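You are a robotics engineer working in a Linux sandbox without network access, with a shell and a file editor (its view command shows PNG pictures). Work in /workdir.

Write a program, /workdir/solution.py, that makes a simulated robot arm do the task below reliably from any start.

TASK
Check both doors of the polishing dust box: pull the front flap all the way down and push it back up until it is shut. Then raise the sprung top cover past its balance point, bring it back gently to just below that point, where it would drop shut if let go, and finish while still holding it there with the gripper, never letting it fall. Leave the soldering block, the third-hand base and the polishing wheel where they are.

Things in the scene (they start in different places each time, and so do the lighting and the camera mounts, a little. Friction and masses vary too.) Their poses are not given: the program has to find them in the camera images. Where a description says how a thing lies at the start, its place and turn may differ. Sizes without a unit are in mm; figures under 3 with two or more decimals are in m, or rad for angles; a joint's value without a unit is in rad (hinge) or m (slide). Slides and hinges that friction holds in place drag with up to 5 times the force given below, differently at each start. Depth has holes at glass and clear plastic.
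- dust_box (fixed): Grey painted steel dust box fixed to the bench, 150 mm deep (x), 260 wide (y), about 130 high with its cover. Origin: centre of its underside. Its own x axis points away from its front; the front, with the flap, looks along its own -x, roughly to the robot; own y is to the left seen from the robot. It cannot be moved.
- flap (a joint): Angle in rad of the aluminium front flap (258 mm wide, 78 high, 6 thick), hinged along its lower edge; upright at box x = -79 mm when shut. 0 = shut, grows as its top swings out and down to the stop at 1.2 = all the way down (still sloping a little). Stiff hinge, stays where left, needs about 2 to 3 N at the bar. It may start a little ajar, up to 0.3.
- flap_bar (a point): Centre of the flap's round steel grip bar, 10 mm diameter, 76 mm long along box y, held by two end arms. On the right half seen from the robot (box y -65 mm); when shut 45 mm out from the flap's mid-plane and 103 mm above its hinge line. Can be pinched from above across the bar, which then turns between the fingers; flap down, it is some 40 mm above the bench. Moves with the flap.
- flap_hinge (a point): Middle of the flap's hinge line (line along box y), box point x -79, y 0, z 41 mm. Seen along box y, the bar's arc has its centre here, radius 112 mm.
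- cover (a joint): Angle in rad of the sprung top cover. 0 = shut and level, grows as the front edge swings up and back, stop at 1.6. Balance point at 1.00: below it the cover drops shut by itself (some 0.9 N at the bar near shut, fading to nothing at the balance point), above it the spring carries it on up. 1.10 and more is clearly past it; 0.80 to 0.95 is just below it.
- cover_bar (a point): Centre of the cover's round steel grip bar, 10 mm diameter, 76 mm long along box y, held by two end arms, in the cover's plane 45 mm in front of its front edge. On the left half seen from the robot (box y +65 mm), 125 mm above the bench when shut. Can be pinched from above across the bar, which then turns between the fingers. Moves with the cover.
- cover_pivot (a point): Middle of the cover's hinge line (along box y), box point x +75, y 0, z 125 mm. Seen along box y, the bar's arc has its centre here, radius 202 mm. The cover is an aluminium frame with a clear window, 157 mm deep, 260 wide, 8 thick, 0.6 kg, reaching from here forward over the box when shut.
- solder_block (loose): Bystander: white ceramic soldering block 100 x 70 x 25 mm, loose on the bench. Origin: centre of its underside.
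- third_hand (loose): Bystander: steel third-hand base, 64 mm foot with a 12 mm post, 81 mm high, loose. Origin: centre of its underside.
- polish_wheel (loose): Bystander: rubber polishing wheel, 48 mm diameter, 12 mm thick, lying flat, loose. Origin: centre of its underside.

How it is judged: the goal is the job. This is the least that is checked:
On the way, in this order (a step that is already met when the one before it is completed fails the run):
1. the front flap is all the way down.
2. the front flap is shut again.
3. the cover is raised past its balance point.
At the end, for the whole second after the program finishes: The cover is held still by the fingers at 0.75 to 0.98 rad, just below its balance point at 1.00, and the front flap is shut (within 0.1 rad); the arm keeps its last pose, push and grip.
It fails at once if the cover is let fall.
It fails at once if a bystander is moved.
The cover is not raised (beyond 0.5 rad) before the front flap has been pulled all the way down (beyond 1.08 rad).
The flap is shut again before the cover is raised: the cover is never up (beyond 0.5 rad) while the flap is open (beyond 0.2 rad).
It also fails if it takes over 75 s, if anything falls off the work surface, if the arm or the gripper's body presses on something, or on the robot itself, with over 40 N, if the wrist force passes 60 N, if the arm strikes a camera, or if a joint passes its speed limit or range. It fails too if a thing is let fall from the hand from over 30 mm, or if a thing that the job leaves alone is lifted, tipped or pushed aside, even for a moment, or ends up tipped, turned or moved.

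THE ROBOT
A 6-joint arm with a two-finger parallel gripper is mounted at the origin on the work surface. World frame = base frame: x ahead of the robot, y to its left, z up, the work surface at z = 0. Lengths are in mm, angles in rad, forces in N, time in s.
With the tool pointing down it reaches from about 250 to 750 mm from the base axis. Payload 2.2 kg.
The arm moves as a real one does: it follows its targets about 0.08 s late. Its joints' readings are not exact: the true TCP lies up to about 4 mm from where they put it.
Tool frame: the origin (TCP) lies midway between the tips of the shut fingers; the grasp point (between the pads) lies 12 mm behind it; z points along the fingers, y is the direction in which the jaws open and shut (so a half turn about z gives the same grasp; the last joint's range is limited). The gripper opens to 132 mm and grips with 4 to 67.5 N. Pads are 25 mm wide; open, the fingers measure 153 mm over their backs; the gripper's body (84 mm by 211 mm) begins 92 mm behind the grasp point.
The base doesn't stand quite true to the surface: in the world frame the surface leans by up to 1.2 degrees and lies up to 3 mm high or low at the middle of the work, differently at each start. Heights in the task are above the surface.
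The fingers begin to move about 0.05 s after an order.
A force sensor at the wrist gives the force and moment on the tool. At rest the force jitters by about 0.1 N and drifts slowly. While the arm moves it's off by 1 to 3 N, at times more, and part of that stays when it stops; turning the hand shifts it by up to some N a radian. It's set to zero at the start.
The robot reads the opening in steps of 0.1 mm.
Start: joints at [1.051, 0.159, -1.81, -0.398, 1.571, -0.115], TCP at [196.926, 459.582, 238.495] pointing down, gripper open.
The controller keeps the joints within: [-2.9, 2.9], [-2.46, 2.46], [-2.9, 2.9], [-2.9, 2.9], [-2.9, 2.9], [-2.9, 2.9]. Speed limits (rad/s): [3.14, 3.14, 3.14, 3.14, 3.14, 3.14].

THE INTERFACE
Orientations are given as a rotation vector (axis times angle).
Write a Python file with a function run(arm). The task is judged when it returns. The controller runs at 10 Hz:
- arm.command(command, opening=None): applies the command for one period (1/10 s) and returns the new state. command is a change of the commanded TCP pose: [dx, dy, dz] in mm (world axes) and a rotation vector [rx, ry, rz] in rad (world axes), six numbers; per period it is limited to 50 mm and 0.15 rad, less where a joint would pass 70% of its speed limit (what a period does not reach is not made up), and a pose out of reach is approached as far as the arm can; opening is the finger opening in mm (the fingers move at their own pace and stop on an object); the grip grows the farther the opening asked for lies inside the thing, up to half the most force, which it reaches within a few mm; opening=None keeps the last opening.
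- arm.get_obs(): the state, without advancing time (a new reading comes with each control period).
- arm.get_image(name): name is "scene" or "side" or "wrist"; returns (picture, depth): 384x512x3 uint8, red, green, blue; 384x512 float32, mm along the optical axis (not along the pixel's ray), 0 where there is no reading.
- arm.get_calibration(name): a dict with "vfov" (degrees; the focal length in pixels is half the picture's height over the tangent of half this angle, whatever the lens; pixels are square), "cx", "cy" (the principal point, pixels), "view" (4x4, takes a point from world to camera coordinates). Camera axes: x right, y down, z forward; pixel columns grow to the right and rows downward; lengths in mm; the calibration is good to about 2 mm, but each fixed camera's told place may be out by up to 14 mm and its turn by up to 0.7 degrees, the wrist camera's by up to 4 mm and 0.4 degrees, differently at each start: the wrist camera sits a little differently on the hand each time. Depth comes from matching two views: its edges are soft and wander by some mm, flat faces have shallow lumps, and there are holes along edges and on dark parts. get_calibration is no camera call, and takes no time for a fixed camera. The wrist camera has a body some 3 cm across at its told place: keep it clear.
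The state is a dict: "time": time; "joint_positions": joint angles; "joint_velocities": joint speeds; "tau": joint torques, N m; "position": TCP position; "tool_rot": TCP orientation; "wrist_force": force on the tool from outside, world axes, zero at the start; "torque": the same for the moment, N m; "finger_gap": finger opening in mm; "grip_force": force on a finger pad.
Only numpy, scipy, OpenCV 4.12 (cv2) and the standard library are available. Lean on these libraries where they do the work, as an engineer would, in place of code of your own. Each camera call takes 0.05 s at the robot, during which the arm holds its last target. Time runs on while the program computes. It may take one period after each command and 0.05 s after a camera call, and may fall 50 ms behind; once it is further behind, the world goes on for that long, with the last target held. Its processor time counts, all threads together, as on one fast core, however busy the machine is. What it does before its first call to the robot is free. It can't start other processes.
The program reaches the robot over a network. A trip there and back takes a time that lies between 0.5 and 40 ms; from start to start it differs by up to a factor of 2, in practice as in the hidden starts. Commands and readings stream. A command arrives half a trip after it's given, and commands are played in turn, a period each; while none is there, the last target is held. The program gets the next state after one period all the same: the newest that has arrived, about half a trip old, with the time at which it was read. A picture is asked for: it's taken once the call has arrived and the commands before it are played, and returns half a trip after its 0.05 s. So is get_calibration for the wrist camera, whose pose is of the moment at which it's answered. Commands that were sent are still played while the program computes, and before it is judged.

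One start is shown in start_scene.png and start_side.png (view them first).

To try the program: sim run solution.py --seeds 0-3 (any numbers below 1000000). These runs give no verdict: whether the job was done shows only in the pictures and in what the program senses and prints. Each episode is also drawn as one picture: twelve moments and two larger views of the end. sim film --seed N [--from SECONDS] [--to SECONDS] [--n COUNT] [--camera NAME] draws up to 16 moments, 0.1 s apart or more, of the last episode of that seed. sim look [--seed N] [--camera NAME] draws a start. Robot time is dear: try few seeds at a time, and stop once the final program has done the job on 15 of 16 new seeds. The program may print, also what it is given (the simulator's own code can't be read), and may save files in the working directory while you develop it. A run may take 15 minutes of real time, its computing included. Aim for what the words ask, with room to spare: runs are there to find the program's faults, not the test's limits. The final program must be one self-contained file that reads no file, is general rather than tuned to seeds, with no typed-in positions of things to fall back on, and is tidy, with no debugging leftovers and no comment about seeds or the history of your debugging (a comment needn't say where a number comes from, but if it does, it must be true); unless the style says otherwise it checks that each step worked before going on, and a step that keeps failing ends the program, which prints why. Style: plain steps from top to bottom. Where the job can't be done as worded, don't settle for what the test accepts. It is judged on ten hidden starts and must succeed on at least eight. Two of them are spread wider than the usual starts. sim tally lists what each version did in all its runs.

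View /workdir/start_scene.png

View /workdir/start_side.png

```bash
cd /workdir; ls -la; sim --help; sim run --help; sim look --help; sim film --help; nproc; python -V
```

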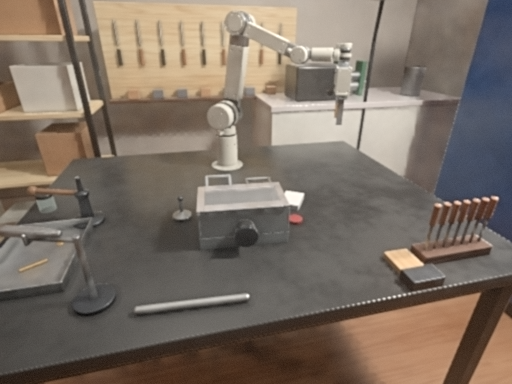

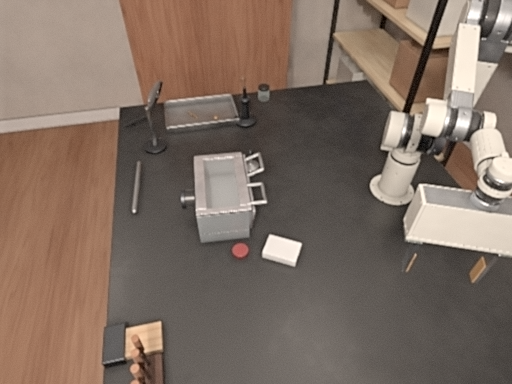

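```text
total 532
drwxr-xr-x  3 agent agent   4096 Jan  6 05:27 .
drwxr-xr-x 23 root  root    4096 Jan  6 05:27 ..
drwxr-xr-x  2 agent agent   4096 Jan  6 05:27 pics
-rw-r--r--  1 agent agent 256372 Jan  1  1970 start_scene.png
-rw-r--r--  1 agent agent 271550 Jan  1  1970 start_side.png
usage: sim [-h] {run,look,film,tally} ...

positional arguments:
  {run,look,film,tally}

options:
  -h, --help            show this help message and exit
usage: sim run [-h] [--seeds SEEDS] [--film] program

positional arguments:
  program

options:
  -h, --help     show this help message and exit
  --seeds SEEDS
  --film
usage: sim look [-h] [--seed SEED] [--camera CAMERA]

options:
  -h, --help       show this help message and exit
  --seed SEED
  --camera CAMERA
usage: sim film [-h] [--seed SEED] [--from START] [--to STOP] [--n N]
                [--camera CAMERA]

options:
  -h, --help       show this help message and exit
  --seed SEED
  --from START
  --to STOP
  --n N
  --camera CAMERA
4
Python 3.13.15
```

```bash
cd /workdir; mkdir -p dev; cat > dev/grab.py <<'E'
import numpy as np, pickle, time, os
def run(arm):
    d={'obs':arm.get_obs()}
    for n in ('scene','side','wrist'):
        d[n]=(arm.get_image(n),arm.get_calibration(n))
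        print(n,d[n][1])
    print(d['obs'])
    i=0
    while os.path.exists(f'/workdir/dev/g{i}.pkl'): i+=1
    pickle.dump(d,open(f'/workdir/dev/g{i}.pkl','wb'))
E
sim run dev/grab.py --seeds 0-5; ls pics dev; python -c "import matplotlib; print(1)"
```

```text
seed 0: ran (1.56 s)
  peaks (forces smoothed over 0.04 s; joint_speed as a share of its limit): {'wrist_N': 0.18, 'joint_speed': 0.0}
  printed:
    scene {'vfov': 63.835770326262534, 'cx': 260.73010167776187, 'cy': 189.74892562967375, 'view': array([[ 2.15583346e-01,  9.76272665e-01,  2.03839285e-02,
            -1.40833894e+02],
           [ 4.47156323e-01, -8.01418163e-02, -8.90858301e-01,
            -1.19720889e+02],
           [-8.68087002e-01,  2.01169016e-01, -4.53823736e-01,
             1.51940226e+03],
           [ 0.00000000e+00,  0.00000000e+00,  0.00000000e+00,
             1.00000000e+00]])}
    side {'vfov': 54.39136528148778, 'cx': 258.6600453270459, 'cy': 189.0374967802785, 'view': array([[-9.79809680e-01,  1.98414786e-01,  2.45878608e-02,
             4.95144608e+02],
           [ 1.26612948e-01,  7.10960168e-01, -6.91740414e-01,
            -7.66139125e+00],
           [-1.54732516e-01, -6.74660813e-01, -7.21727536e-01,
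             1.30624470e+03],
           [ 0.00000000e+00,  0.00000000e+00,  0.00000000e+00,
             1.00000000e+00]])}
    wrist {'vfov': 67.92550770624283, 'cx': 259.90031098604493, 'cy': 193.08690356681717, 'view': array([[ 9.19294699e-01, -3.93569478e-01, -5.67517413e-04,
             1.29181455e+01],
           [-3.81723491e-01, -8.91974261e-01,  2.42217040e-01,
             4.52549237e+02],
           [-9.58354452e-02, -2.22452206e-01, -9.70221925e-01,
             5.62696396e+02],
           [ 0.00000000e+00,  0.00000000e+00,  0.00000000e+00,
             1.00000000e+00]])}
    {'time': 0.0, 'joint_positions': array([ 1.05138003,  0.15945082, -1.81055385, -0.39711423,  1.57080572,
           -0.11466429]), 'joint_velocities': array([ 0.0008725 , -0.00041215, -0.00155458, -0.00081605, -0.00087199,
            0.00045615]), 'tau': array([-2.09488603e-02, -2.29495762e+01,  1.64077287e+01, -3.03120632e+00,
           -1.97681027e-02,  1.80547176e-02]), 'position': array([196.70279914, 459.17426179, 237.63968032]), 'tool_rot': array([ 2.62182645,  1.72908521, -0.00294098]), 'wrist_force': array([0., 0., 0.]), 'torque': array([-8.95985228e-05, -1.26067984e-03,  7.62598346e-04]), 'grip_force': 0.0, 'finger_gap': 132.355}
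seed 1: ran (1.61 s)
  peaks (forces smoothed over 0.04 s; joint_speed as a share of its limit): {'wrist_N': 0.18, 'joint_speed': 0.0}
  printed:
    scene {'vfov': 63.835770326262534, 'cx': 260.73010167776187, 'cy': 189.74892562967375, 'view': array([[ 2.40077557e-01,  9.70727026e-01,  7.19770969e-03,
            -1.59972181e+02],
           [ 4.08324956e-01, -9.42535237e-02, -9.07957600e-01,
            -1.20376107e+02],
           [-8.80700572e-01,  2.20919247e-01, -4.19000226e-01,
             1.51033730e+03],
           [ 0.00000000e+00,  0.00000000e+00,  0.00000000e+00,
             1.00000000e+00]])}
    side {'vfov': 54.39136528148778, 'cx': 258.6600453270459, 'cy': 189.0374967802785, 'view': array([[-9.71693077e-01,  2.36222393e-01,  3.39773076e-03,
             4.87919269e+02],
           [ 1.66104922e-01,  6.93352838e-01, -7.01192553e-01,
            -3.17695209e+01],
           [-1.67993209e-01, -6.80779570e-01, -7.12963855e-01,
             1.33152194e+03],
           [ 0.00000000e+00,  0.00000000e+00,  0.00000000e+00,
             1.00000000e+00]])}
    wrist {'vfov': 67.92550770624283, 'cx': 259.90031098604493, 'cy': 193.08690356681717, 'view': array([[ 9.19301268e-01, -3.93554127e-01, -5.72295017e-04,
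             1.29197467e+01],
           [-3.81708835e-01, -8.91984110e-01,  2.42203866e-01,
             4.52551513e+02],
           [-9.58308093e-02, -2.22439871e-01, -9.70225211e-01,
             5.62697740e+02],
           [ 0.00000000e+00,  0.00000000e+00,  0.00000000e+00,
             1.00000000e+00]])}
    {'time': 0.0, 'joint_positions': array([ 1.05142613,  0.15946349, -1.81059955, -0.39714598,  1.57082055,
           -0.11458497]), 'joint_velocities': array([-0.00034756,  0.00027131, -0.00044658,  0.0001712 ,  0.00155383,
            0.00119149]), 'tau': array([-2.21179249e-01, -2.25263932e+01,  1.65384082e+01, -3.04829013e+00,
            1.88126969e-02,  4.20531246e-02]), 'position': array([196.67380863, 459.17745694, 237.61871514]), 'tool_rot': array([ 2.62185607,  1.72904221, -0.00298868]), 'wrist_force': array([0., 0., 0.]), 'torque': array([0.014612  , 0.00974077, 0.00550596]), 'grip_force': 0.0, 'finger_gap': 132.355}
seed 2: ran (1.6 s)
  peaks (forces smoothed over 0.04 s; joint_speed as a share of its limit): {'wrist_N': 0.02, 'joint_speed': 0.0}
  printed:
    scene {'vfov': 63.835770326262534, 'cx': 260.73010167776187, 'cy': 189.74892562967375, 'view': array([[ 2.02926919e-01,  9.79193464e-01, -9.08661918e-04,
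            -1.24142108e+02],
           [ 4.44140343e-01, -9.28700727e-02, -8.91131026e-01,
            -1.42878674e+02],
           [-8.72674064e-01,  1.80430900e-01, -4.53745158e-01,
             1.52263483e+03],
           [ 0.00000000e+00,  0.00000000e+00,  0.00000000e+00,
             1.00000000e+00]])}
    side {'vfov': 54.39136528148778, 'cx': 258.6600453270459, 'cy': 189.0374967802785, 'view': array([[-9.83108092e-01,  1.83015475e-01, -1.95305153e-03,
             5.25340498e+02],
           [ 1.35627610e-01,  7.21305520e-01, -6.79207993e-01,
            -2.07613166e+01],
           [-1.22896827e-01, -6.67999762e-01, -7.33943246e-01,
             1.33078139e+03],
           [ 0.00000000e+00,  0.00000000e+00,  0.00000000e+00,
             1.00000000e+00]])}
    wrist {'vfov': 67.92550770624283, 'cx': 259.90031098604493, 'cy': 193.08690356681717, 'view': array([[ 9.19293404e-01, -3.93572498e-01, -5.71009724e-04,
             1.29165502e+01],
           [-3.81721682e-01, -8.91964141e-01,  2.42257155e-01,
             4.52522339e+02],
           [-9.58550741e-02, -2.22487438e-01, -9.70211907e-01,
             5.62694419e+02],
           [ 0.00000000e+00,  0.00000000e+00,  0.00000000e+00,
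             1.00000000e+00]])}
    {'time': 0.0, 'joint_positions': array([ 1.05144601,  0.15948257, -1.81062111, -0.3971234 ,  1.5707805 ,
           -0.11456092]), 'joint_velocities': array([-0.00031731, -0.00037121,  0.00070231,  0.0006902 ,  0.00089729,
           -0.00127539]), 'tau': array([ 2.59776332e-02, -1.58207297e+01,  1.17360279e+01, -3.02343691e+00,
           -1.27545310e-02, -3.27318187e-02]), 'position': array([196.66672196, 459.1638474 , 237.59604331]), 'tool_rot': array([ 2.62180589,  1.72900135, -0.00304878]), 'wrist_force': array([0., 0., 0.]), 'torque': array([-0.00022431,  0.0021228 ,  0.00160079]), 'grip_force': 0.0, 'finger_gap': 132.355}
seed 3: ran (1.54 s)
  peaks (forces smoothed over 0.04 s; joint_speed as a share of its limit): {'wrist_N': 0.02, 'joint_speed': 0.0}
  printed:
    scene {'vfov': 63.835770326262534, 'cx': 260.73010167776187, 'cy': 189.74892562967375, 'view': array([[ 2.10627753e-01,  9.77565479e-01,  1.29753001e-03,
            -1.26099461e+02],
           [ 4.63821334e-01, -9.87670844e-02, -8.80406061e-01,
            -1.60706812e+02],
           [-8.60526420e-01,  1.86039772e-01, -4.74218814e-01,
             1.52089425e+03],
           [ 0.00000000e+00,  0.00000000e+00,  0.00000000e+00,
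             1.00000000e+00]])}
    side {'vfov': 54.39136528148778, 'cx': 258.6600453270459, 'cy': 189.0374967802785, 'view': array([[-9.79796049e-01,  1.99369978e-01, -1.58528958e-02,
             4.86060211e+02],
           [ 1.50050928e-01,  6.80380774e-01, -7.17333061e-01,
             4.09657344e+00],
           [-1.32228671e-01, -7.05218841e-01, -6.96550045e-01,
             1.31114169e+03],
           [ 0.00000000e+00,  0.00000000e+00,  0.00000000e+00,
             1.00000000e+00]])}
    wrist {'vfov': 67.92550770624283, 'cx': 259.90031098604493, 'cy': 193.08690356681717, 'view': array([[ 9.19284393e-01, -3.93593567e-01, -5.56644558e-04,
             1.29118782e+01],
           [-3.81745544e-01, -8.91954544e-01,  2.42254888e-01,
             4.52525395e+02],
           [-9.58464671e-02, -2.22488641e-01, -9.70212482e-01,
             5.62691632e+02],
           [ 0.00000000e+00,  0.00000000e+00,  0.00000000e+00,
             1.00000000e+00]])}
    {'time': 0.0, 'joint_positions': array([ 1.0513946 ,  0.15947776, -1.81064939, -0.39713002,  1.57083925,
           -0.11460107]), 'joint_velocities': array([-5.61198323e-04,  8.05738340e-04,  5.51002740e-04,  8.59648144e-04,
            7.44718832e-05, -7.36325962e-04]), 'tau': array([ 2.80647239e-01, -2.32501921e+01,  1.17176653e+01, -2.96948611e+00,
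            3.52543893e-02, -6.27530840e-03]), 'position': array([196.67260398, 459.1536774 , 237.58716684]), 'tool_rot': array([ 2.62185312,  1.72901119, -0.00311417]), 'wrist_force': array([0., 0., 0.]), 'torque': array([-0.01150321,  0.00180172,  0.00876919]), 'grip_force': 0.0, 'finger_gap': 132.355}
seed 4: ran (1.54 s)
  peaks (forces smoothed over 0.04 s; joint_speed as a share of its limit): {'wrist_N': 0.18, 'joint_speed': 0.0}
  printed:
    scene {'vfov': 63.835770326262534, 'cx': 260.73010167776187, 'cy': 189.74892562967375, 'view': array([[ 2.10721374e-01,  9.77405107e-01, -1.66060186e-02,
            -1.46570752e+02],
           [ 4.08764680e-01, -1.03532234e-01, -9.06748318e-01,
            -8.55857779e+01],
           [-8.87979695e-01,  1.84283298e-01, -4.21345141e-01,
             1.53017528e+03],
           [ 0.00000000e+00,  0.00000000e+00,  0.00000000e+00,
             1.00000000e+00]])}
    side {'vfov': 54.39136528148778, 'cx': 258.6600453270459, 'cy': 189.0374967802785, 'view': array([[-9.66894546e-01,  2.54291846e-01,  2.12271803e-02,
             4.70640278e+02],
           [ 1.67972702e-01,  6.96885171e-01, -6.97234702e-01,
            -1.04995653e+01],
           [-1.92094007e-01, -6.70586845e-01, -7.16528559e-01,
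             1.33915989e+03],
           [ 0.00000000e+00,  0.00000000e+00,  0.00000000e+00,
             1.00000000e+00]])}
    wrist {'vfov': 67.92550770624283, 'cx': 259.90031098604493, 'cy': 193.08690356681717, 'view': array([[ 9.19298445e-01, -3.93560729e-01, -5.67698258e-04,
             1.29179586e+01],
           [-3.81716434e-01, -8.91981330e-01,  2.42202129e-01,
             4.52553285e+02],
           [-9.58276226e-02, -2.22439341e-01, -9.70225647e-01,
             5.62697806e+02],
           [ 0.00000000e+00,  0.00000000e+00,  0.00000000e+00,
             1.00000000e+00]])}
    {'time': 0.0, 'joint_positions': array([ 1.05142637,  0.15946512, -1.81058804, -0.39710039,  1.5708226 ,
           -0.11460309]), 'joint_velocities': array([-7.95324227e-05,  4.94068475e-04, -4.18051450e-04, -1.44425360e-03,
           -7.25708446e-04,  1.89449561e-04]), 'tau': array([ -0.15161916, -22.61028759,  16.49788978,  -3.03799134,
            -0.05998255,  -0.02492403]), 'position': array([196.66944775, 459.17115085, 237.61531855]), 'tool_rot': array([ 2.62182825,  1.72905839, -0.00304018]), 'wrist_force': array([0., 0., 0.]), 'torque': array([ 0.00204058, -0.00381656,  0.01785965]), 'grip_force': 0.0, 'finger_gap': 132.355}
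seed 5: ran (1.61 s)
  peaks (forces smoothed over 0.04 s; joint_speed as a share of its limit): {'wrist_N': 0.17, 'joint_speed': 0.0}
  printed:
    scene {'vfov': 63.835770326262534, 'cx': 260.73010167776187, 'cy': 189.74892562967375, 'view': array([[ 2.10024633e-01,  9.77173106e-01,  3.19746059e-02,
            -1.30980369e+02],
           [ 4.36373488e-01, -6.44239707e-02, -8.97456256e-01,
            -1.23141991e+02],
           [-8.74910185e-01,  2.02440791e-01, -4.39943057e-01,
             1.52217765e+03],
           [ 0.00000000e+00,  0.00000000e+00,  0.00000000e+00,
             1.00000000e+00]])}
    side {'vfov': 54.39136528148778, 'cx': 258.6600453270459, 'cy': 189.0374967802785, 'view': array([[-9.75503546e-01,  2.19488404e-01, -1.47537408e-02,
             4.90589933e+02],
           [ 1.68812152e-01,  7.03898349e-01, -6.89948963e-01,
            -1.32899174e+01],
           [-1.41050663e-01, -6.75538270e-01, -7.23707645e-01,
             1.31777331e+03],
           [ 0.00000000e+00,  0.00000000e+00,  0.00000000e+00,
             1.00000000e+00]])}
    wrist {'vfov': 67.92550770624283, 'cx': 259.90031098604493, 'cy': 193.08690356681717, 'view': array([[ 9.19295522e-01, -3.93567552e-01, -5.70491736e-04,
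             1.29165311e+01],
           [-3.81720551e-01, -8.91974394e-01,  2.42221183e-01,
             4.52545722e+02],
           [-9.58392620e-02, -2.22455080e-01, -9.70220889e-01,
             5.62698721e+02],
           [ 0.00000000e+00,  0.00000000e+00,  0.00000000e+00,
             1.00000000e+00]])}
    {'time': 0.0, 'joint_positions': array([ 1.05142554,  0.15945179, -1.81059213, -0.39716485,  1.57082891,
           -0.1146405 ]), 'joint_velocities': array([ 0.00038897,  0.0014811 , -0.00039157, -0.00103931,  0.00024913,
           -0.00011017]), 'tau': array([-5.33373855e-02, -2.33012085e+01,  1.63226903e+01, -2.98634554e+00,
           -7.28774275e-02,  2.10334396e-02]), 'position': array([196.67607494, 459.18522754, 237.630917  ]), 'tool_rot': array([ 2.62182921,  1.72912782, -0.00294145]), 'wrist_force': array([0., 0., 0.]), 'torque': array([-0.01718796, -0.0060452 , -0.00146637]), 'grip_force': 0.0, 'finger_gap': 132.355}
6 run
dev:
g0.pkl
g1.pkl
g2.pkl
g3.pkl
g4.pkl
g5.pkl
grab.py

pics:
Traceback (most recent call last):
  File "<string>", line 1, in <module>
    import matplotlib; print(1)
    ^^^^^^^^^^^^^^^^^
ModuleNotFoundError: No module named 'matplotlib'
```

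```bash
cd /workdir; cat > dev/v.py <<'E'
import numpy as np, pickle, cv2
from scipy.spatial.transform import Rotation as Rot
def cloud(dep,c):
    h,w=dep.shape; f=h/2/np.tan(np.radians(c['vfov'])/2)
    v,u=np.mgrid[:h,:w]
    p=np.stack([(u-c['cx'])/f*dep,(v-c['cy'])/f*dep,dep],-1)
    T=np.linalg.inv(c['view'])
    return p@T[:3,:3].T+T[:3,3]
def zim(P,dep,lo=-10,hi=160):
    z=cv2.applyColorMap(np.clip((P[...,2]-lo)/(hi-lo)*255,0,255).astype(np.uint8),cv2.COLORMAP_TURBO); z[dep==0]=0
    return z
if __name__=='__main__':
  rows=[]
  for i in range(6):
    d=pickle.load(open(f'dev/g{i}.pkl','rb')); r=[]
    for n in ('scene','side'):
        (im,dep),c=d[n]; P=cloud(dep,c)
        r+=[im[...,::-1],zim(P,dep)]
        if i==0: print(n,np.linalg.inv(c['view'])[:3,3])
    rows.append(np.hstack(r))
  cv2.imwrite('dev/a.png',np.vstack(rows[:3]));cv2.imwrite('dev/b.png',np.vstack(rows[3:]))
  (im,dep),c=d['wrist']; cv2.imwrite('dev/w.png',np.hstack([im[...,::-1],zim(cloud(dep,c),dep,-10,400)]))
  T=np.linalg.inv(c['view']); R=Rot.from_rotvec(d['obs']['tool_rot']).as_matrix()
  print(R, R.T@(T[:3,3]-d['obs']['position']), R.T@T[:3,:3])
E
python dev/v.py; sim look --seed 0
```

View /workdir/dev/a.png

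View /workdir/dev/b.png

View /workdir/dev/w.png

```text
scene [1417.41388625 -166.44038624  563.45176061]
side [682.83111248 807.79146335 963.64277727]
[[ 3.93803336e-01  9.19194070e-01 -1.09312414e-03]
 [ 9.19192230e-01 -3.93804758e-01 -1.85903392e-03]
 [-2.13929044e-03 -2.72697455e-04 -9.99997675e-01]] [  75.42003851  -12.83075741 -198.8847982 ] [[ 2.66044388e-04 -9.70741654e-01 -2.40126157e-01]
 [ 9.99999921e-01  3.28961284e-04 -2.21933563e-04]
 [ 2.94432363e-04 -2.40126079e-01  9.70741665e-01]]
picture: /workdir/pics/look_1.png
```

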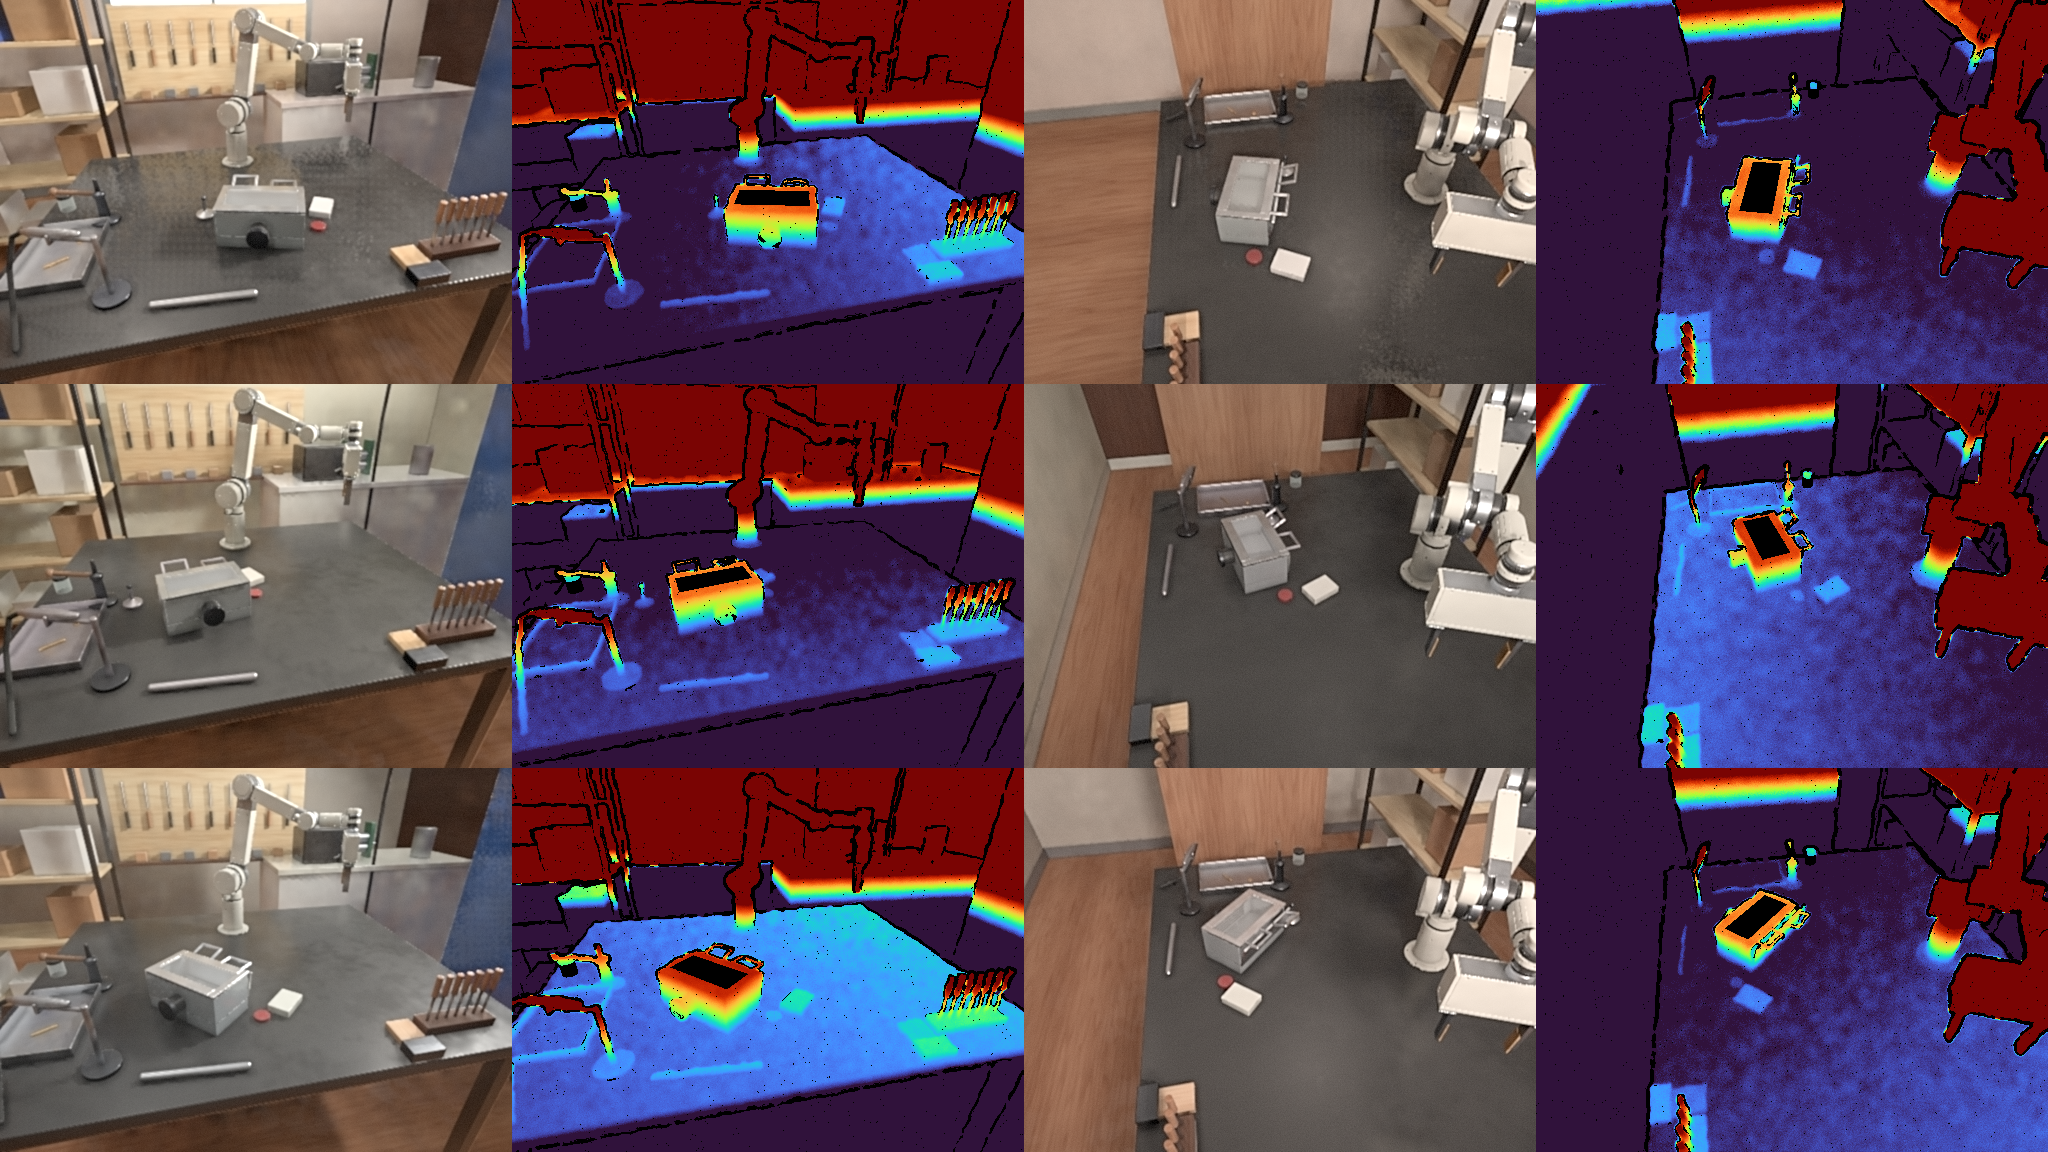

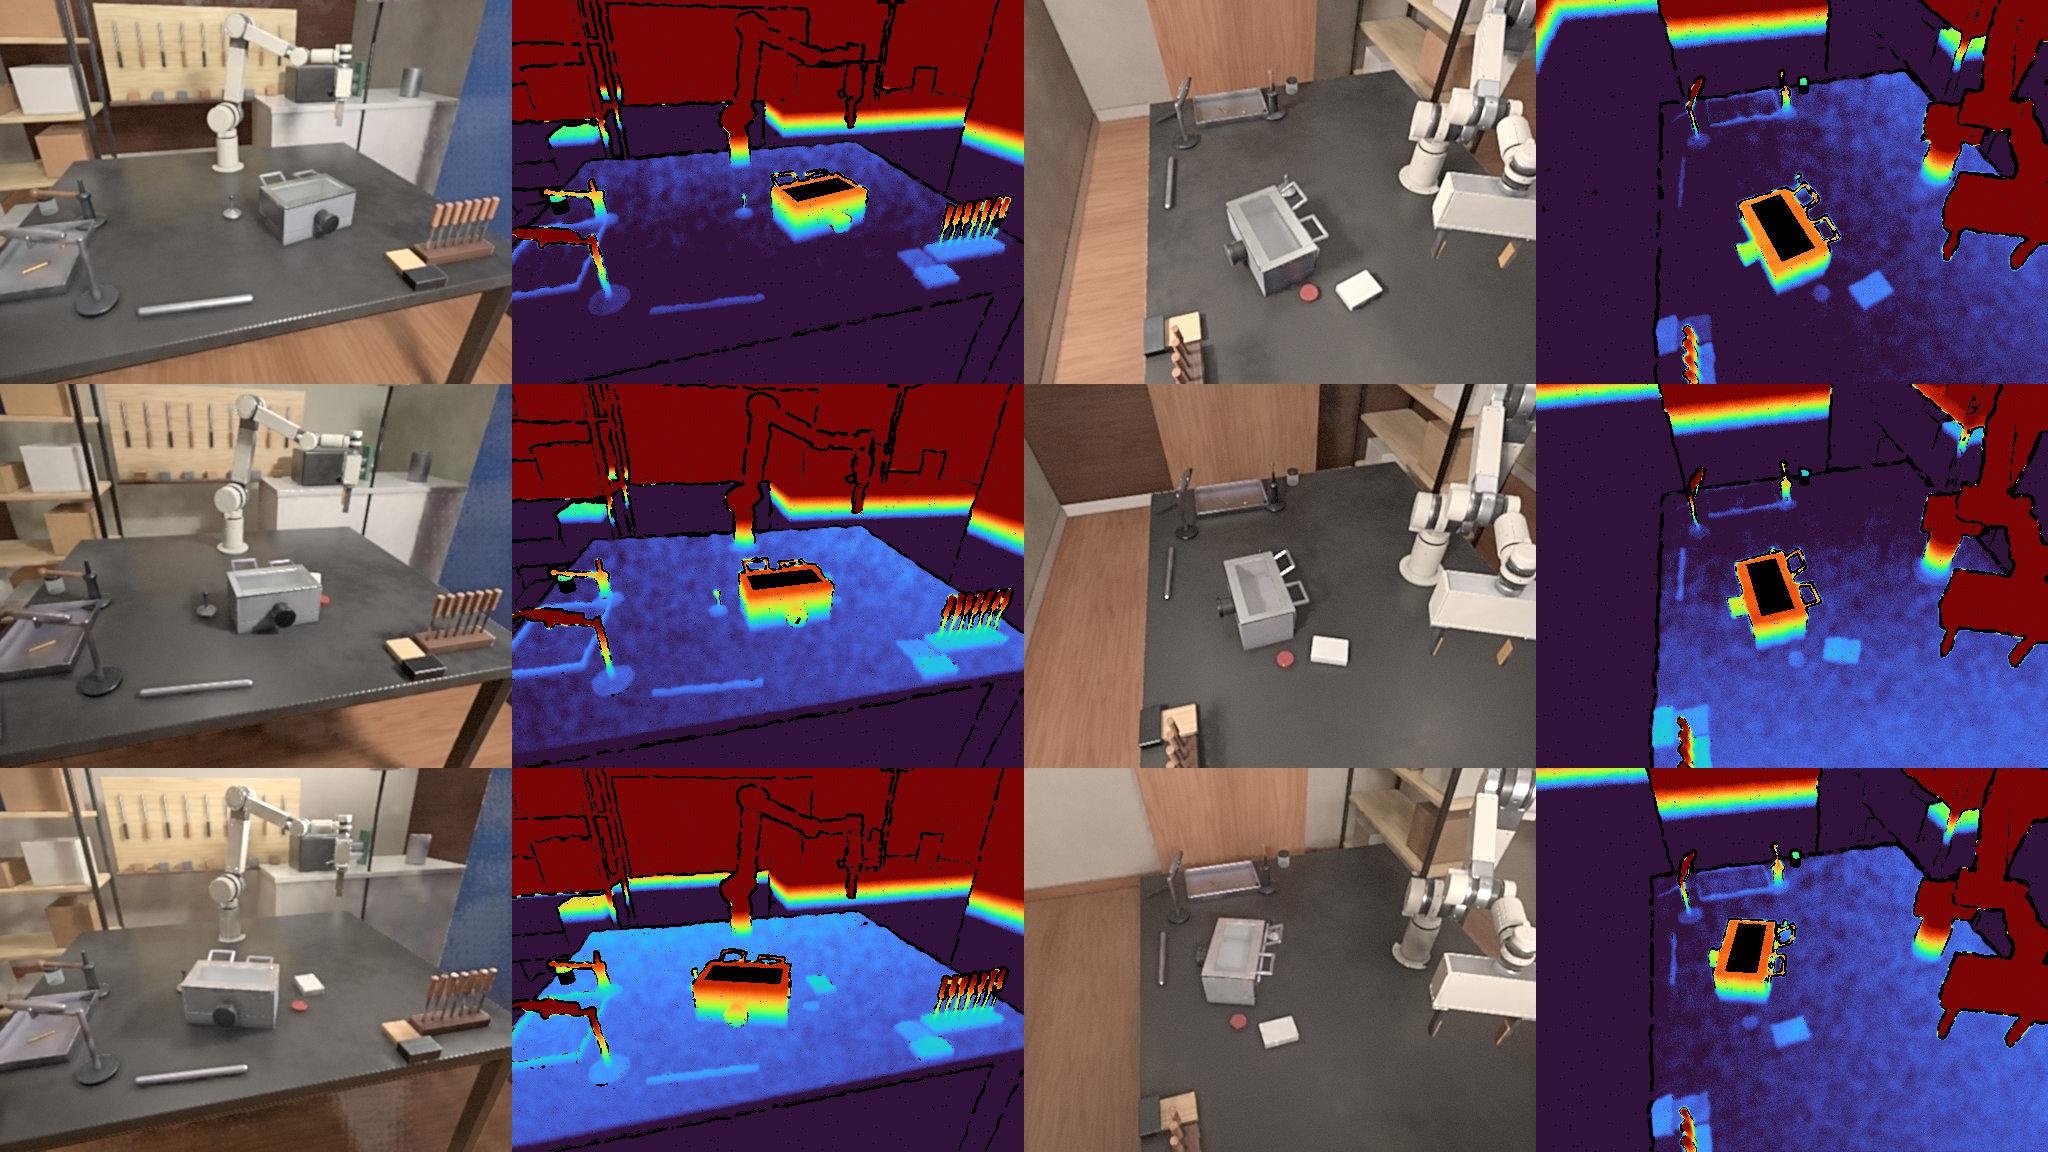

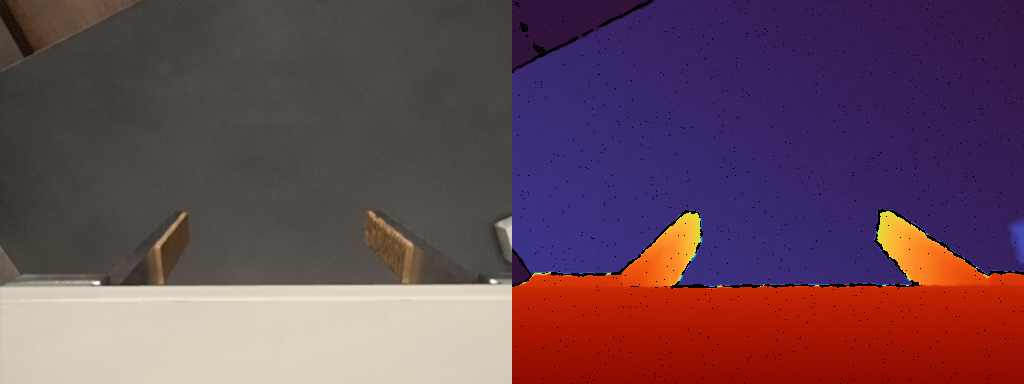

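```bash
cd /workdir; cat > dev/c.py <<'E'
import numpy as np, pickle, cv2, time
from v import cloud
def bench(P):
    Q=P[(np.abs(P[:,2])<45)&(np.hypot(P[:,0],P[:,1])<850)&(P[:,0]>150)][::7]
    A=np.c_[Q[:,:2],np.ones(len(Q))]; keep=np.ones(len(Q),bool)
    for tol in (15,8,5,4,4):
        c=np.linalg.lstsq(A[keep],Q[keep,2],rcond=None)[0]; keep=np.abs(A@c-Q[:,2])<tol
    return c
if __name__=='__main__':
  rows=[]
  for i in range(6):
    d=pickle.load(open(f'dev/g{i}.pkl','rb')); r=[]
    for n in ('scene','side'):
        (im,dep),c=d[n]; P=cloud(dep,c)[dep>0]; b=bench(P); h=P[:,2]-P[:,:2]@b[:2]-b[2]
        Q=P[(np.abs(h-129)<10)&(P[:,0]>200)&(P[:,0]<900)&(np.abs(P[:,1])<500)]
        g=np.zeros((500,350),np.uint8); g[((Q[:,1]+500)/2).astype(int),((Q[:,0]-200)/2).astype(int)]=255
        r.append(g); print(i,n,b.round(4))
    rows.append(np.dstack(r+[r[0]]))
  cv2.imwrite('dev/a.png',np.vstack([np.hstack(rows[:3]),np.hstack(rows[3:])]))
E
PYTHONPATH=dev python dev/c.py
```

View /workdir/dev/a.png

```text
Traceback (most recent call last):
  File "/workdir/dev/c.py", line 1, in <module>
    import numpy as np, pickle, cv2, time
ModuleNotFoundError: No module named 'cv2'
```

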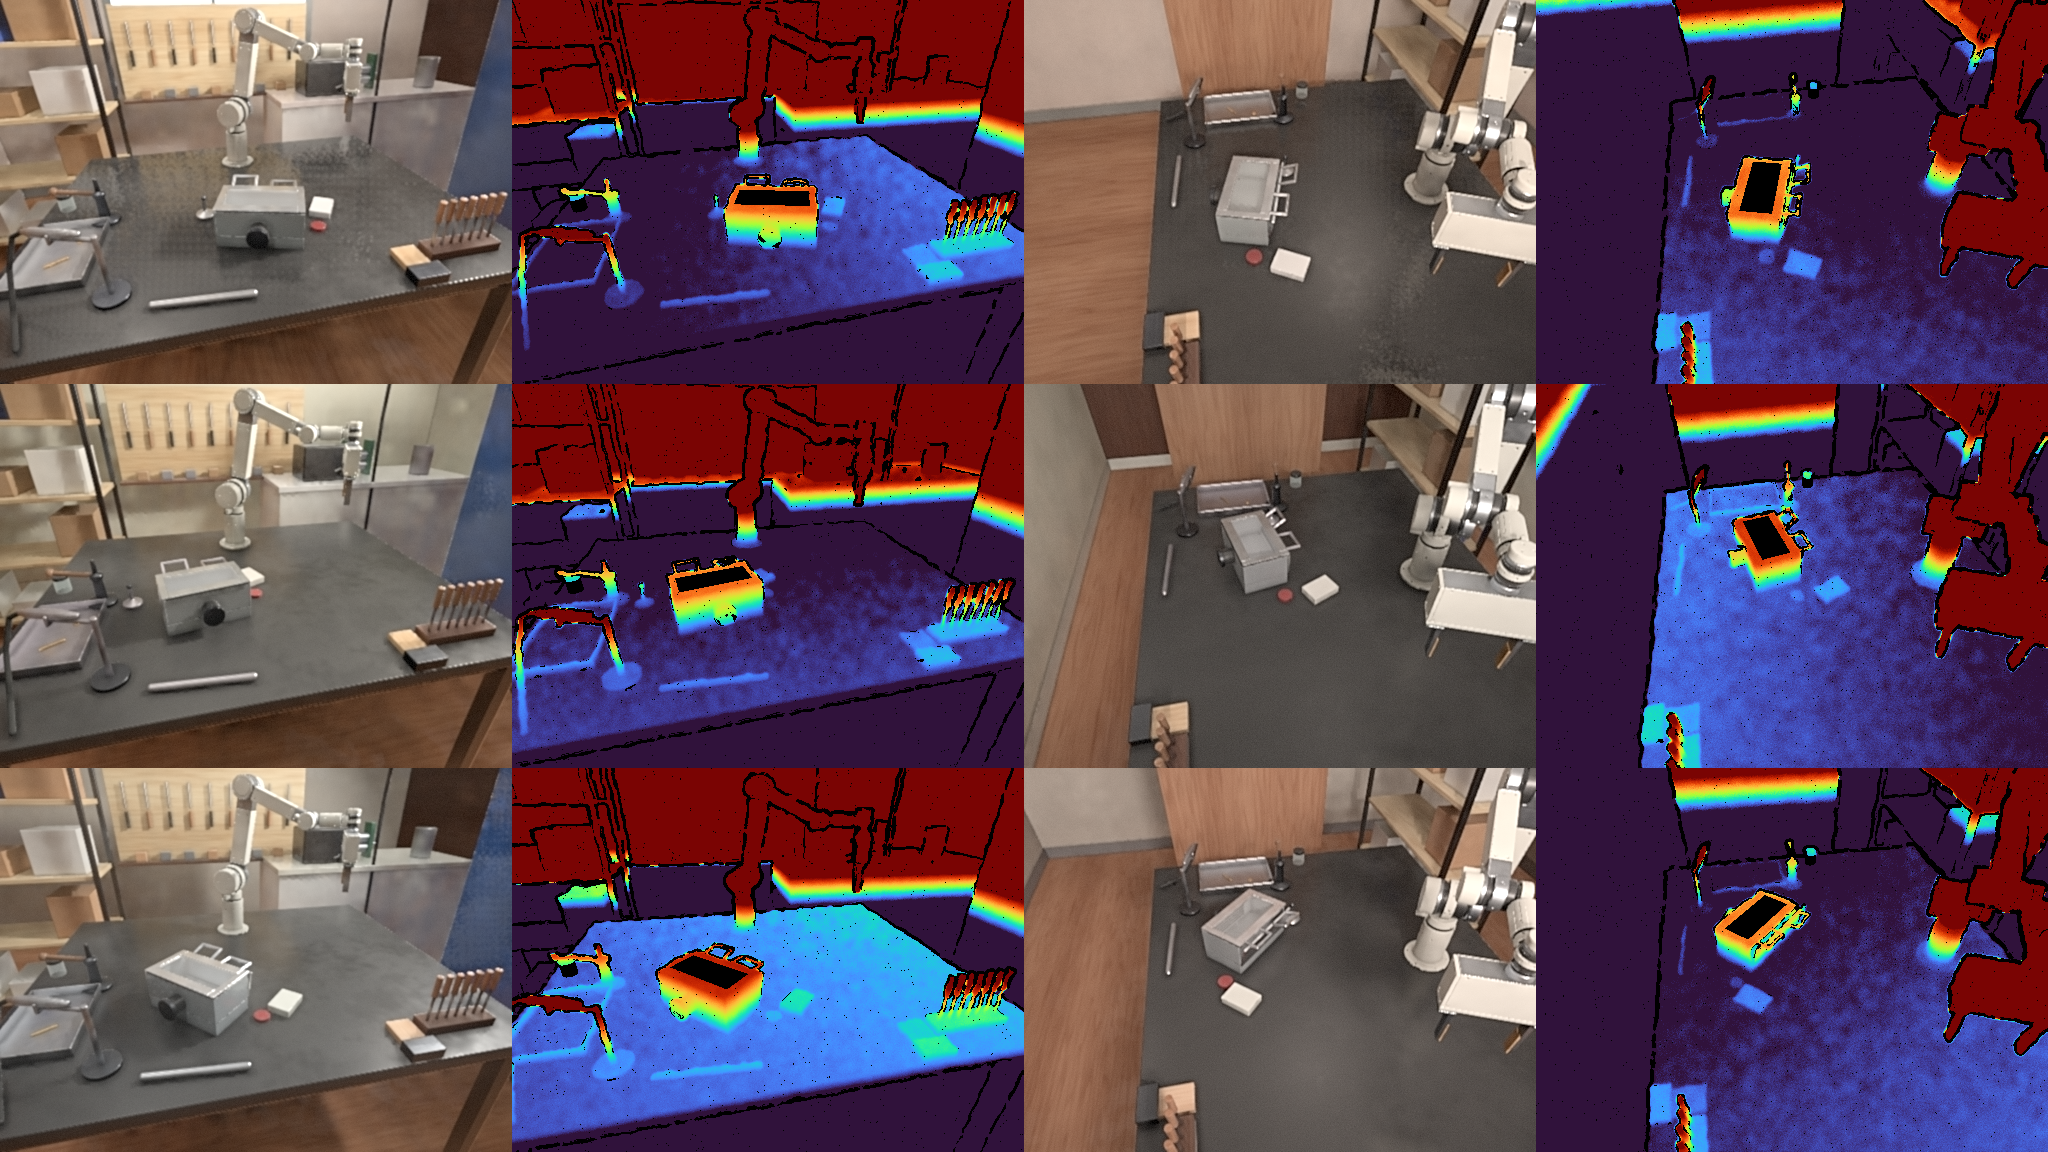

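```bash
cd /workdir; python dev/c.py
```

View /workdir/dev/a.png

```text
0 scene [ 2.5000e-03  2.4700e-02 -5.3572e+00]
0 side [ 1.30000e-02  1.99000e-02 -1.86206e+01]
1 scene [ 2.09000e-02  1.50000e-03 -1.97174e+01]
1 side [ 2.2700e-02 -5.8000e-03 -7.8697e+00]
2 scene [-8.7000e-03  1.9400e-02  2.4081e+01]
2 side [-0.0107  0.0164 -2.8252]
3 scene [-0.0155  0.0046 -0.1475]
3 side [-0.0216 -0.0028  0.8305]
4 scene [-6.3000e-03  1.2300e-02  6.8041e+00]
4 side [ 1.4000e-03  2.3600e-02 -4.5372e+00]
5 scene [-1.92000e-02 -3.50000e-03  2.44149e+01]
5 side [-1.810e-02  2.400e-03  6.618e+00]
```

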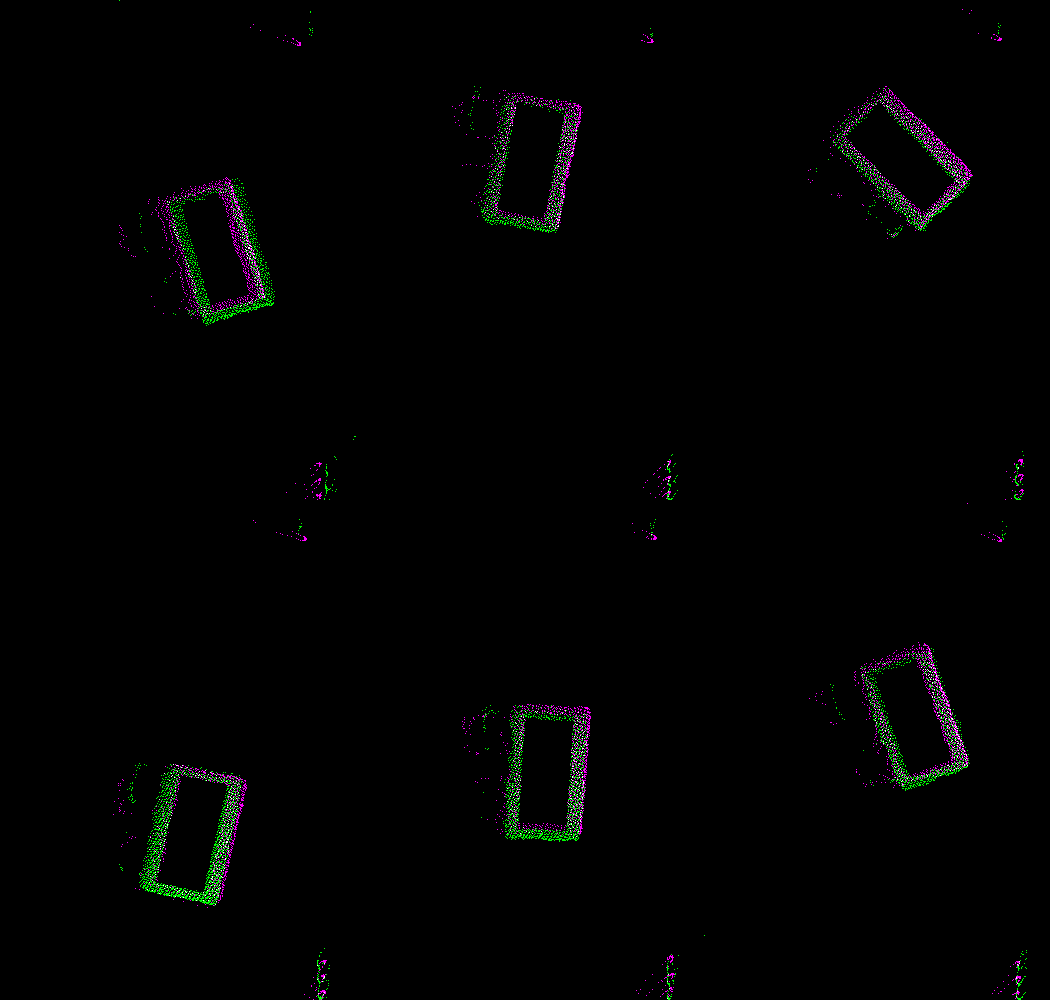

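```bash
cd /workdir; cat > dev/ex1.py <<'E'
import numpy as np, pickle, cv2, os
from scipy.spatial.transform import Rotation as Rot
def cloud(dep,c):
    h,w=dep.shape; f=h/2/np.tan(np.radians(c['vfov'])/2)
    v,u=np.mgrid[:h,:w]
    p=np.stack([(u-c['cx'])/f*dep,(v-c['cy'])/f*dep,dep],-1)
    T=np.linalg.inv(c['view'])
    return p@T[:3,:3].T+T[:3,3]
def bench(P):
    Q=P[(np.abs(P[:,2])<45)&(np.hypot(P[:,0],P[:,1])<850)&(P[:,0]>150)][::7]
    A=np.c_[Q[:,:2],np.ones(len(Q))]; keep=np.ones(len(Q),bool)
    for tol in (15,8,5,4,4):
        c=np.linalg.lstsq(A[keep],Q[keep,2],rcond=None)[0]; keep=np.abs(A@c-Q[:,2])<tol
    return c
def coarse(dep,c):
    P=cloud(dep,c)[dep>0]; b=bench(P); h=P[:,2]-P[:,:2]@b[:2]-b[2]
    Q=P[(np.abs(h-129)<8)&(P[:,0]>100)&(P[:,0]<1000)&(np.abs(P[:,1])<700)]
    g=np.zeros((350,250),np.uint8); g[((Q[:,1]+700)/4).astype(int),((Q[:,0])/4).astype(int)]=255
    g=cv2.morphologyEx(g,cv2.MORPH_CLOSE,np.ones((2,2)))
    cs,_=cv2.findContours(g,cv2.RETR_EXTERNAL,cv2.CHAIN_APPROX_NONE)
    k=max(cs,key=cv2.contourArea); g[:]=0; cv2.drawContours(g,[k],0,255,-1)
    g=cv2.morphologyEx(g,cv2.MORPH_OPEN,cv2.getStructuringElement(cv2.MORPH_ELLIPSE,(19,19)))
    (x,y),(w,hh),a=cv2.minAreaRect(cv2.findNonZero(g)); a=np.radians(a)+(np.pi/2 if w>hh else 0)
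    p=np.array([x*4,y*4-700])
    if np.cos(a)*p[0]+np.sin(a)*p[1]<0: a-=np.pi
    print(p,a,w*4,hh*4)
    return p,a
def run(arm):
    log=[];D={'log':log,'views':[]}
    (im,dep)=arm.get_image('side'); p,a=coarse(dep,arm.get_calibration('side'))
    s=arm.get_obs(); cur=[s['position'].copy(),Rot.from_rotvec(s['tool_rot'])]
    B=Rot.from_euler('z',a); O=np.r_[p,0]
    down=B*Rot.from_matrix([[0,1,0],[1,0,0],[0,0,-1]])
    def go(p,R,T,op=None,wait=4):
        p0,R0=cur; rv=(R*R0.inv()).as_rotvec(); n=int(T*10)
        for i in list(range(1,n+1))+[n]*wait:
            u=(1-np.cos(np.pi*i/n))/2; q=p0+(p-p0)*u; Q=Rot.from_rotvec(rv*u)*R0
            s=arm.command(np.r_[q-cur[0],(Q*cur[1].inv()).as_rotvec()],op); cur[:]=q,Q; log.append((q,Q.as_rotvec(),s))
        print(np.round(s['position']-p,2),(Rot.from_rotvec(s['tool_rot'])*R.inv()).as_rotvec().round(4),s['joint_positions'].round(2),s['wrist_force'].round(2))
    def snap():
        D['views'].append((arm.get_image('wrist'),arm.get_calibration('wrist'),arm.get_obs()))
    go(O+B.apply([-60,-25,300]),down,3); snap()
    go(O+B.apply([-125,-65,200]),down,1.5,op=40); snap()
    go(O+B.apply([-125,65,180]),down,1.5); snap()
    go(O+B.apply([-125,0,230]),down,1.5,op=132); snap()
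    go(O+B.apply([-100,0,300]),Rot.from_rotvec(B.apply([0.2,-0.4,0]))*down,1.5,op=0); snap()
    go(O+B.apply([0,65,305]),down,1.5); snap()
    go(O+B.apply([60,65,305]),down,1.5)
    D['box']=(p,a)
    i=0
    while os.path.exists(f'/workdir/dev/e{i}.pkl'): i+=1
    pickle.dump(D,open(f'/workdir/dev/e{i}.pkl','wb'))
E
sim run dev/ex1.py --seeds 0-2
cat > dev/v2.py <<'E'
from v import *
rows=[]
for i in range(3):
    D=pickle.load(open(f'dev/e{i}.pkl','rb'))
    rows.append(np.hstack([v[0][0][...,::-1] for v in D['views'][:4]]))
    rows.append(np.hstack([zim(cloud(v[0][1],v[1]),v[0][1],60,170) for v in D['views'][:4]]))
cv2.imwrite('dev/a.png',np.vstack(rows[:4]))
E
python dev/v2.py
```

View /workdir/dev/a.png

```text
seed 0: stopped at 0.07 s: the program stopped with an error, or used up its computing time (0.07 s)
  peaks (forces smoothed over 0.04 s; joint_speed as a share of its limit): {'wrist_N': 0.01, 'joint_speed': 0.0}
  printed:
    Traceback (most recent call last):
      File "/workdir/dev/ex1.py", line 30, in run
        (im,dep)=arm.get_image('side'); p,a=coarse(dep,arm.get_calibration('side'))
                                            ~~~~~~^^^^^^^^^^^^^^^^^^^^^^^^^^^^^^^^^
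      File "/workdir/dev/ex1.py", line 23, in coarse
        (x,y),(w,hh),a=cv2.minAreaRect(cv2.findNonZero(g)); a=np.radians(a)+(np.pi/2 if w>hh else 0)
                       ~~~~~~~~~~~~~~~^^^^^^^^^^^^^^^^^^^^
    cv2.error: OpenCV(4.12.0) /io/opencv/modules/imgproc/src/convhull.cpp:143: error: (-215:Assertion failed) total >= 0 && (depth == CV_32F || depth == CV_32S) in function 'convexHull'
seed 1: ran (17.03 s)
  peaks (forces smoothed over 0.04 s; joint_speed as a share of its limit): {'wrist_N': 0.94, 'joint_speed': 0.3}
  printed:
    [585.49267578 171.03405762] 0.21109333327625876 161.75648498535156 260.095458984375
    [0.18 0.28 0.94] [ 0.002   0.0001 -0.    ] [ 0.14  0.24 -1.48 -0.15  1.57 -1.64] [ 0.42  0.51 -0.01]
    [0.38 0.39 0.95] [ 0.0022  0.0001 -0.0001] [ 0.05  0.17 -1.94 -0.54  1.57 -1.73] [0.39 0.62 0.38]
    [0.01 0.67 0.69] [0.0022 0.0006 0.0004] [ 0.32  0.23 -1.95 -0.6   1.57 -1.46] [-0.15  0.15  0.05]
    [0.26 0.23 0.9 ] [ 0.0019  0.0002 -0.0001] [ 0.18  0.13 -1.87 -0.43  1.57 -1.6 ] [0.3  0.53 0.24]
    [0.35 0.29 1.17] [ 0.002  -0.0005  0.0006] [ 0.05 -0.02 -2.1  -0.88  1.83 -1.68] [ 0.06  0.06 -0.13]
    [ 0.1  -0.18  1.01] [ 0.0024  0.0001 -0.0006] [ 0.3   0.43 -1.2  -0.06  1.57 -1.49] [ 0.66  0.46 -0.02]
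    [0.31 0.41 0.73] [ 0.0021  0.0004 -0.    ] [ 0.29  0.62 -0.89  0.06  1.57 -1.49] [ 0.42  0.31 -0.26]
seed 2: ran (16.95 s)
  peaks (forces smoothed over 0.04 s; joint_speed as a share of its limit): {'wrist_N': 1.0, 'joint_speed': 0.36}
  printed:
    [645.24157715   6.47283936] -0.30017114489139285 259.10992431640625 158.8503875732422
    [0.02 0.12 0.9 ] [ 0.0018 -0.0008 -0.0004] [-0.1   0.33 -1.37 -0.12  1.57 -1.37] [ 0.19 -0.3   0.1 ]
    [0.42 0.46 1.01] [ 0.0021 -0.0012  0.0001] [-0.15  0.22 -1.87 -0.52  1.57 -1.42] [ 0.03 -0.01  0.1 ]
    [0.48 0.76 0.96] [ 0.0023 -0.0017  0.0003] [ 0.09  0.37 -1.74 -0.54  1.57 -1.18] [-0.35 -0.06  0.  ]
    [0.04 0.26 0.76] [ 0.0018 -0.0005 -0.0001] [-0.03  0.24 -1.74 -0.41  1.57 -1.3 ] [-0.05 -0.56 -0.34]
    [0.3  0.35 1.28] [ 0.0016 -0.0015  0.0007] [-0.09  0.08 -2.03 -0.98  1.68 -1.34] [-0.16 -0.25 -0.02]
    [ 0.   -0.36  1.27] [ 0.0023 -0.0015 -0.0008] [ 0.02  0.58 -0.95  0.03  1.57 -1.25] [-0.61 -0.59 -0.29]
    [0.32 0.5  0.66] [ 0.002  -0.0007  0.    ] [-0.01  0.8  -0.55  0.21  1.57 -1.28] [0.03 0.14 0.38]
seed 1 drawn, picture: /workdir/pics/film_9_1.png
seed 2 drawn, picture: /workdir/pics/film_9_2.png
3 run
Traceback (most recent call last):
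  File "/workdir/dev/v2.py", line 4, in <module>
    D=pickle.load(open(f'dev/e{i}.pkl','rb'))
                  ~~~~^^^^^^^^^^^^^^^^^^^^^^
FileNotFoundError: [Errno 2] No such file or directory: 'dev/e2.pkl'
```

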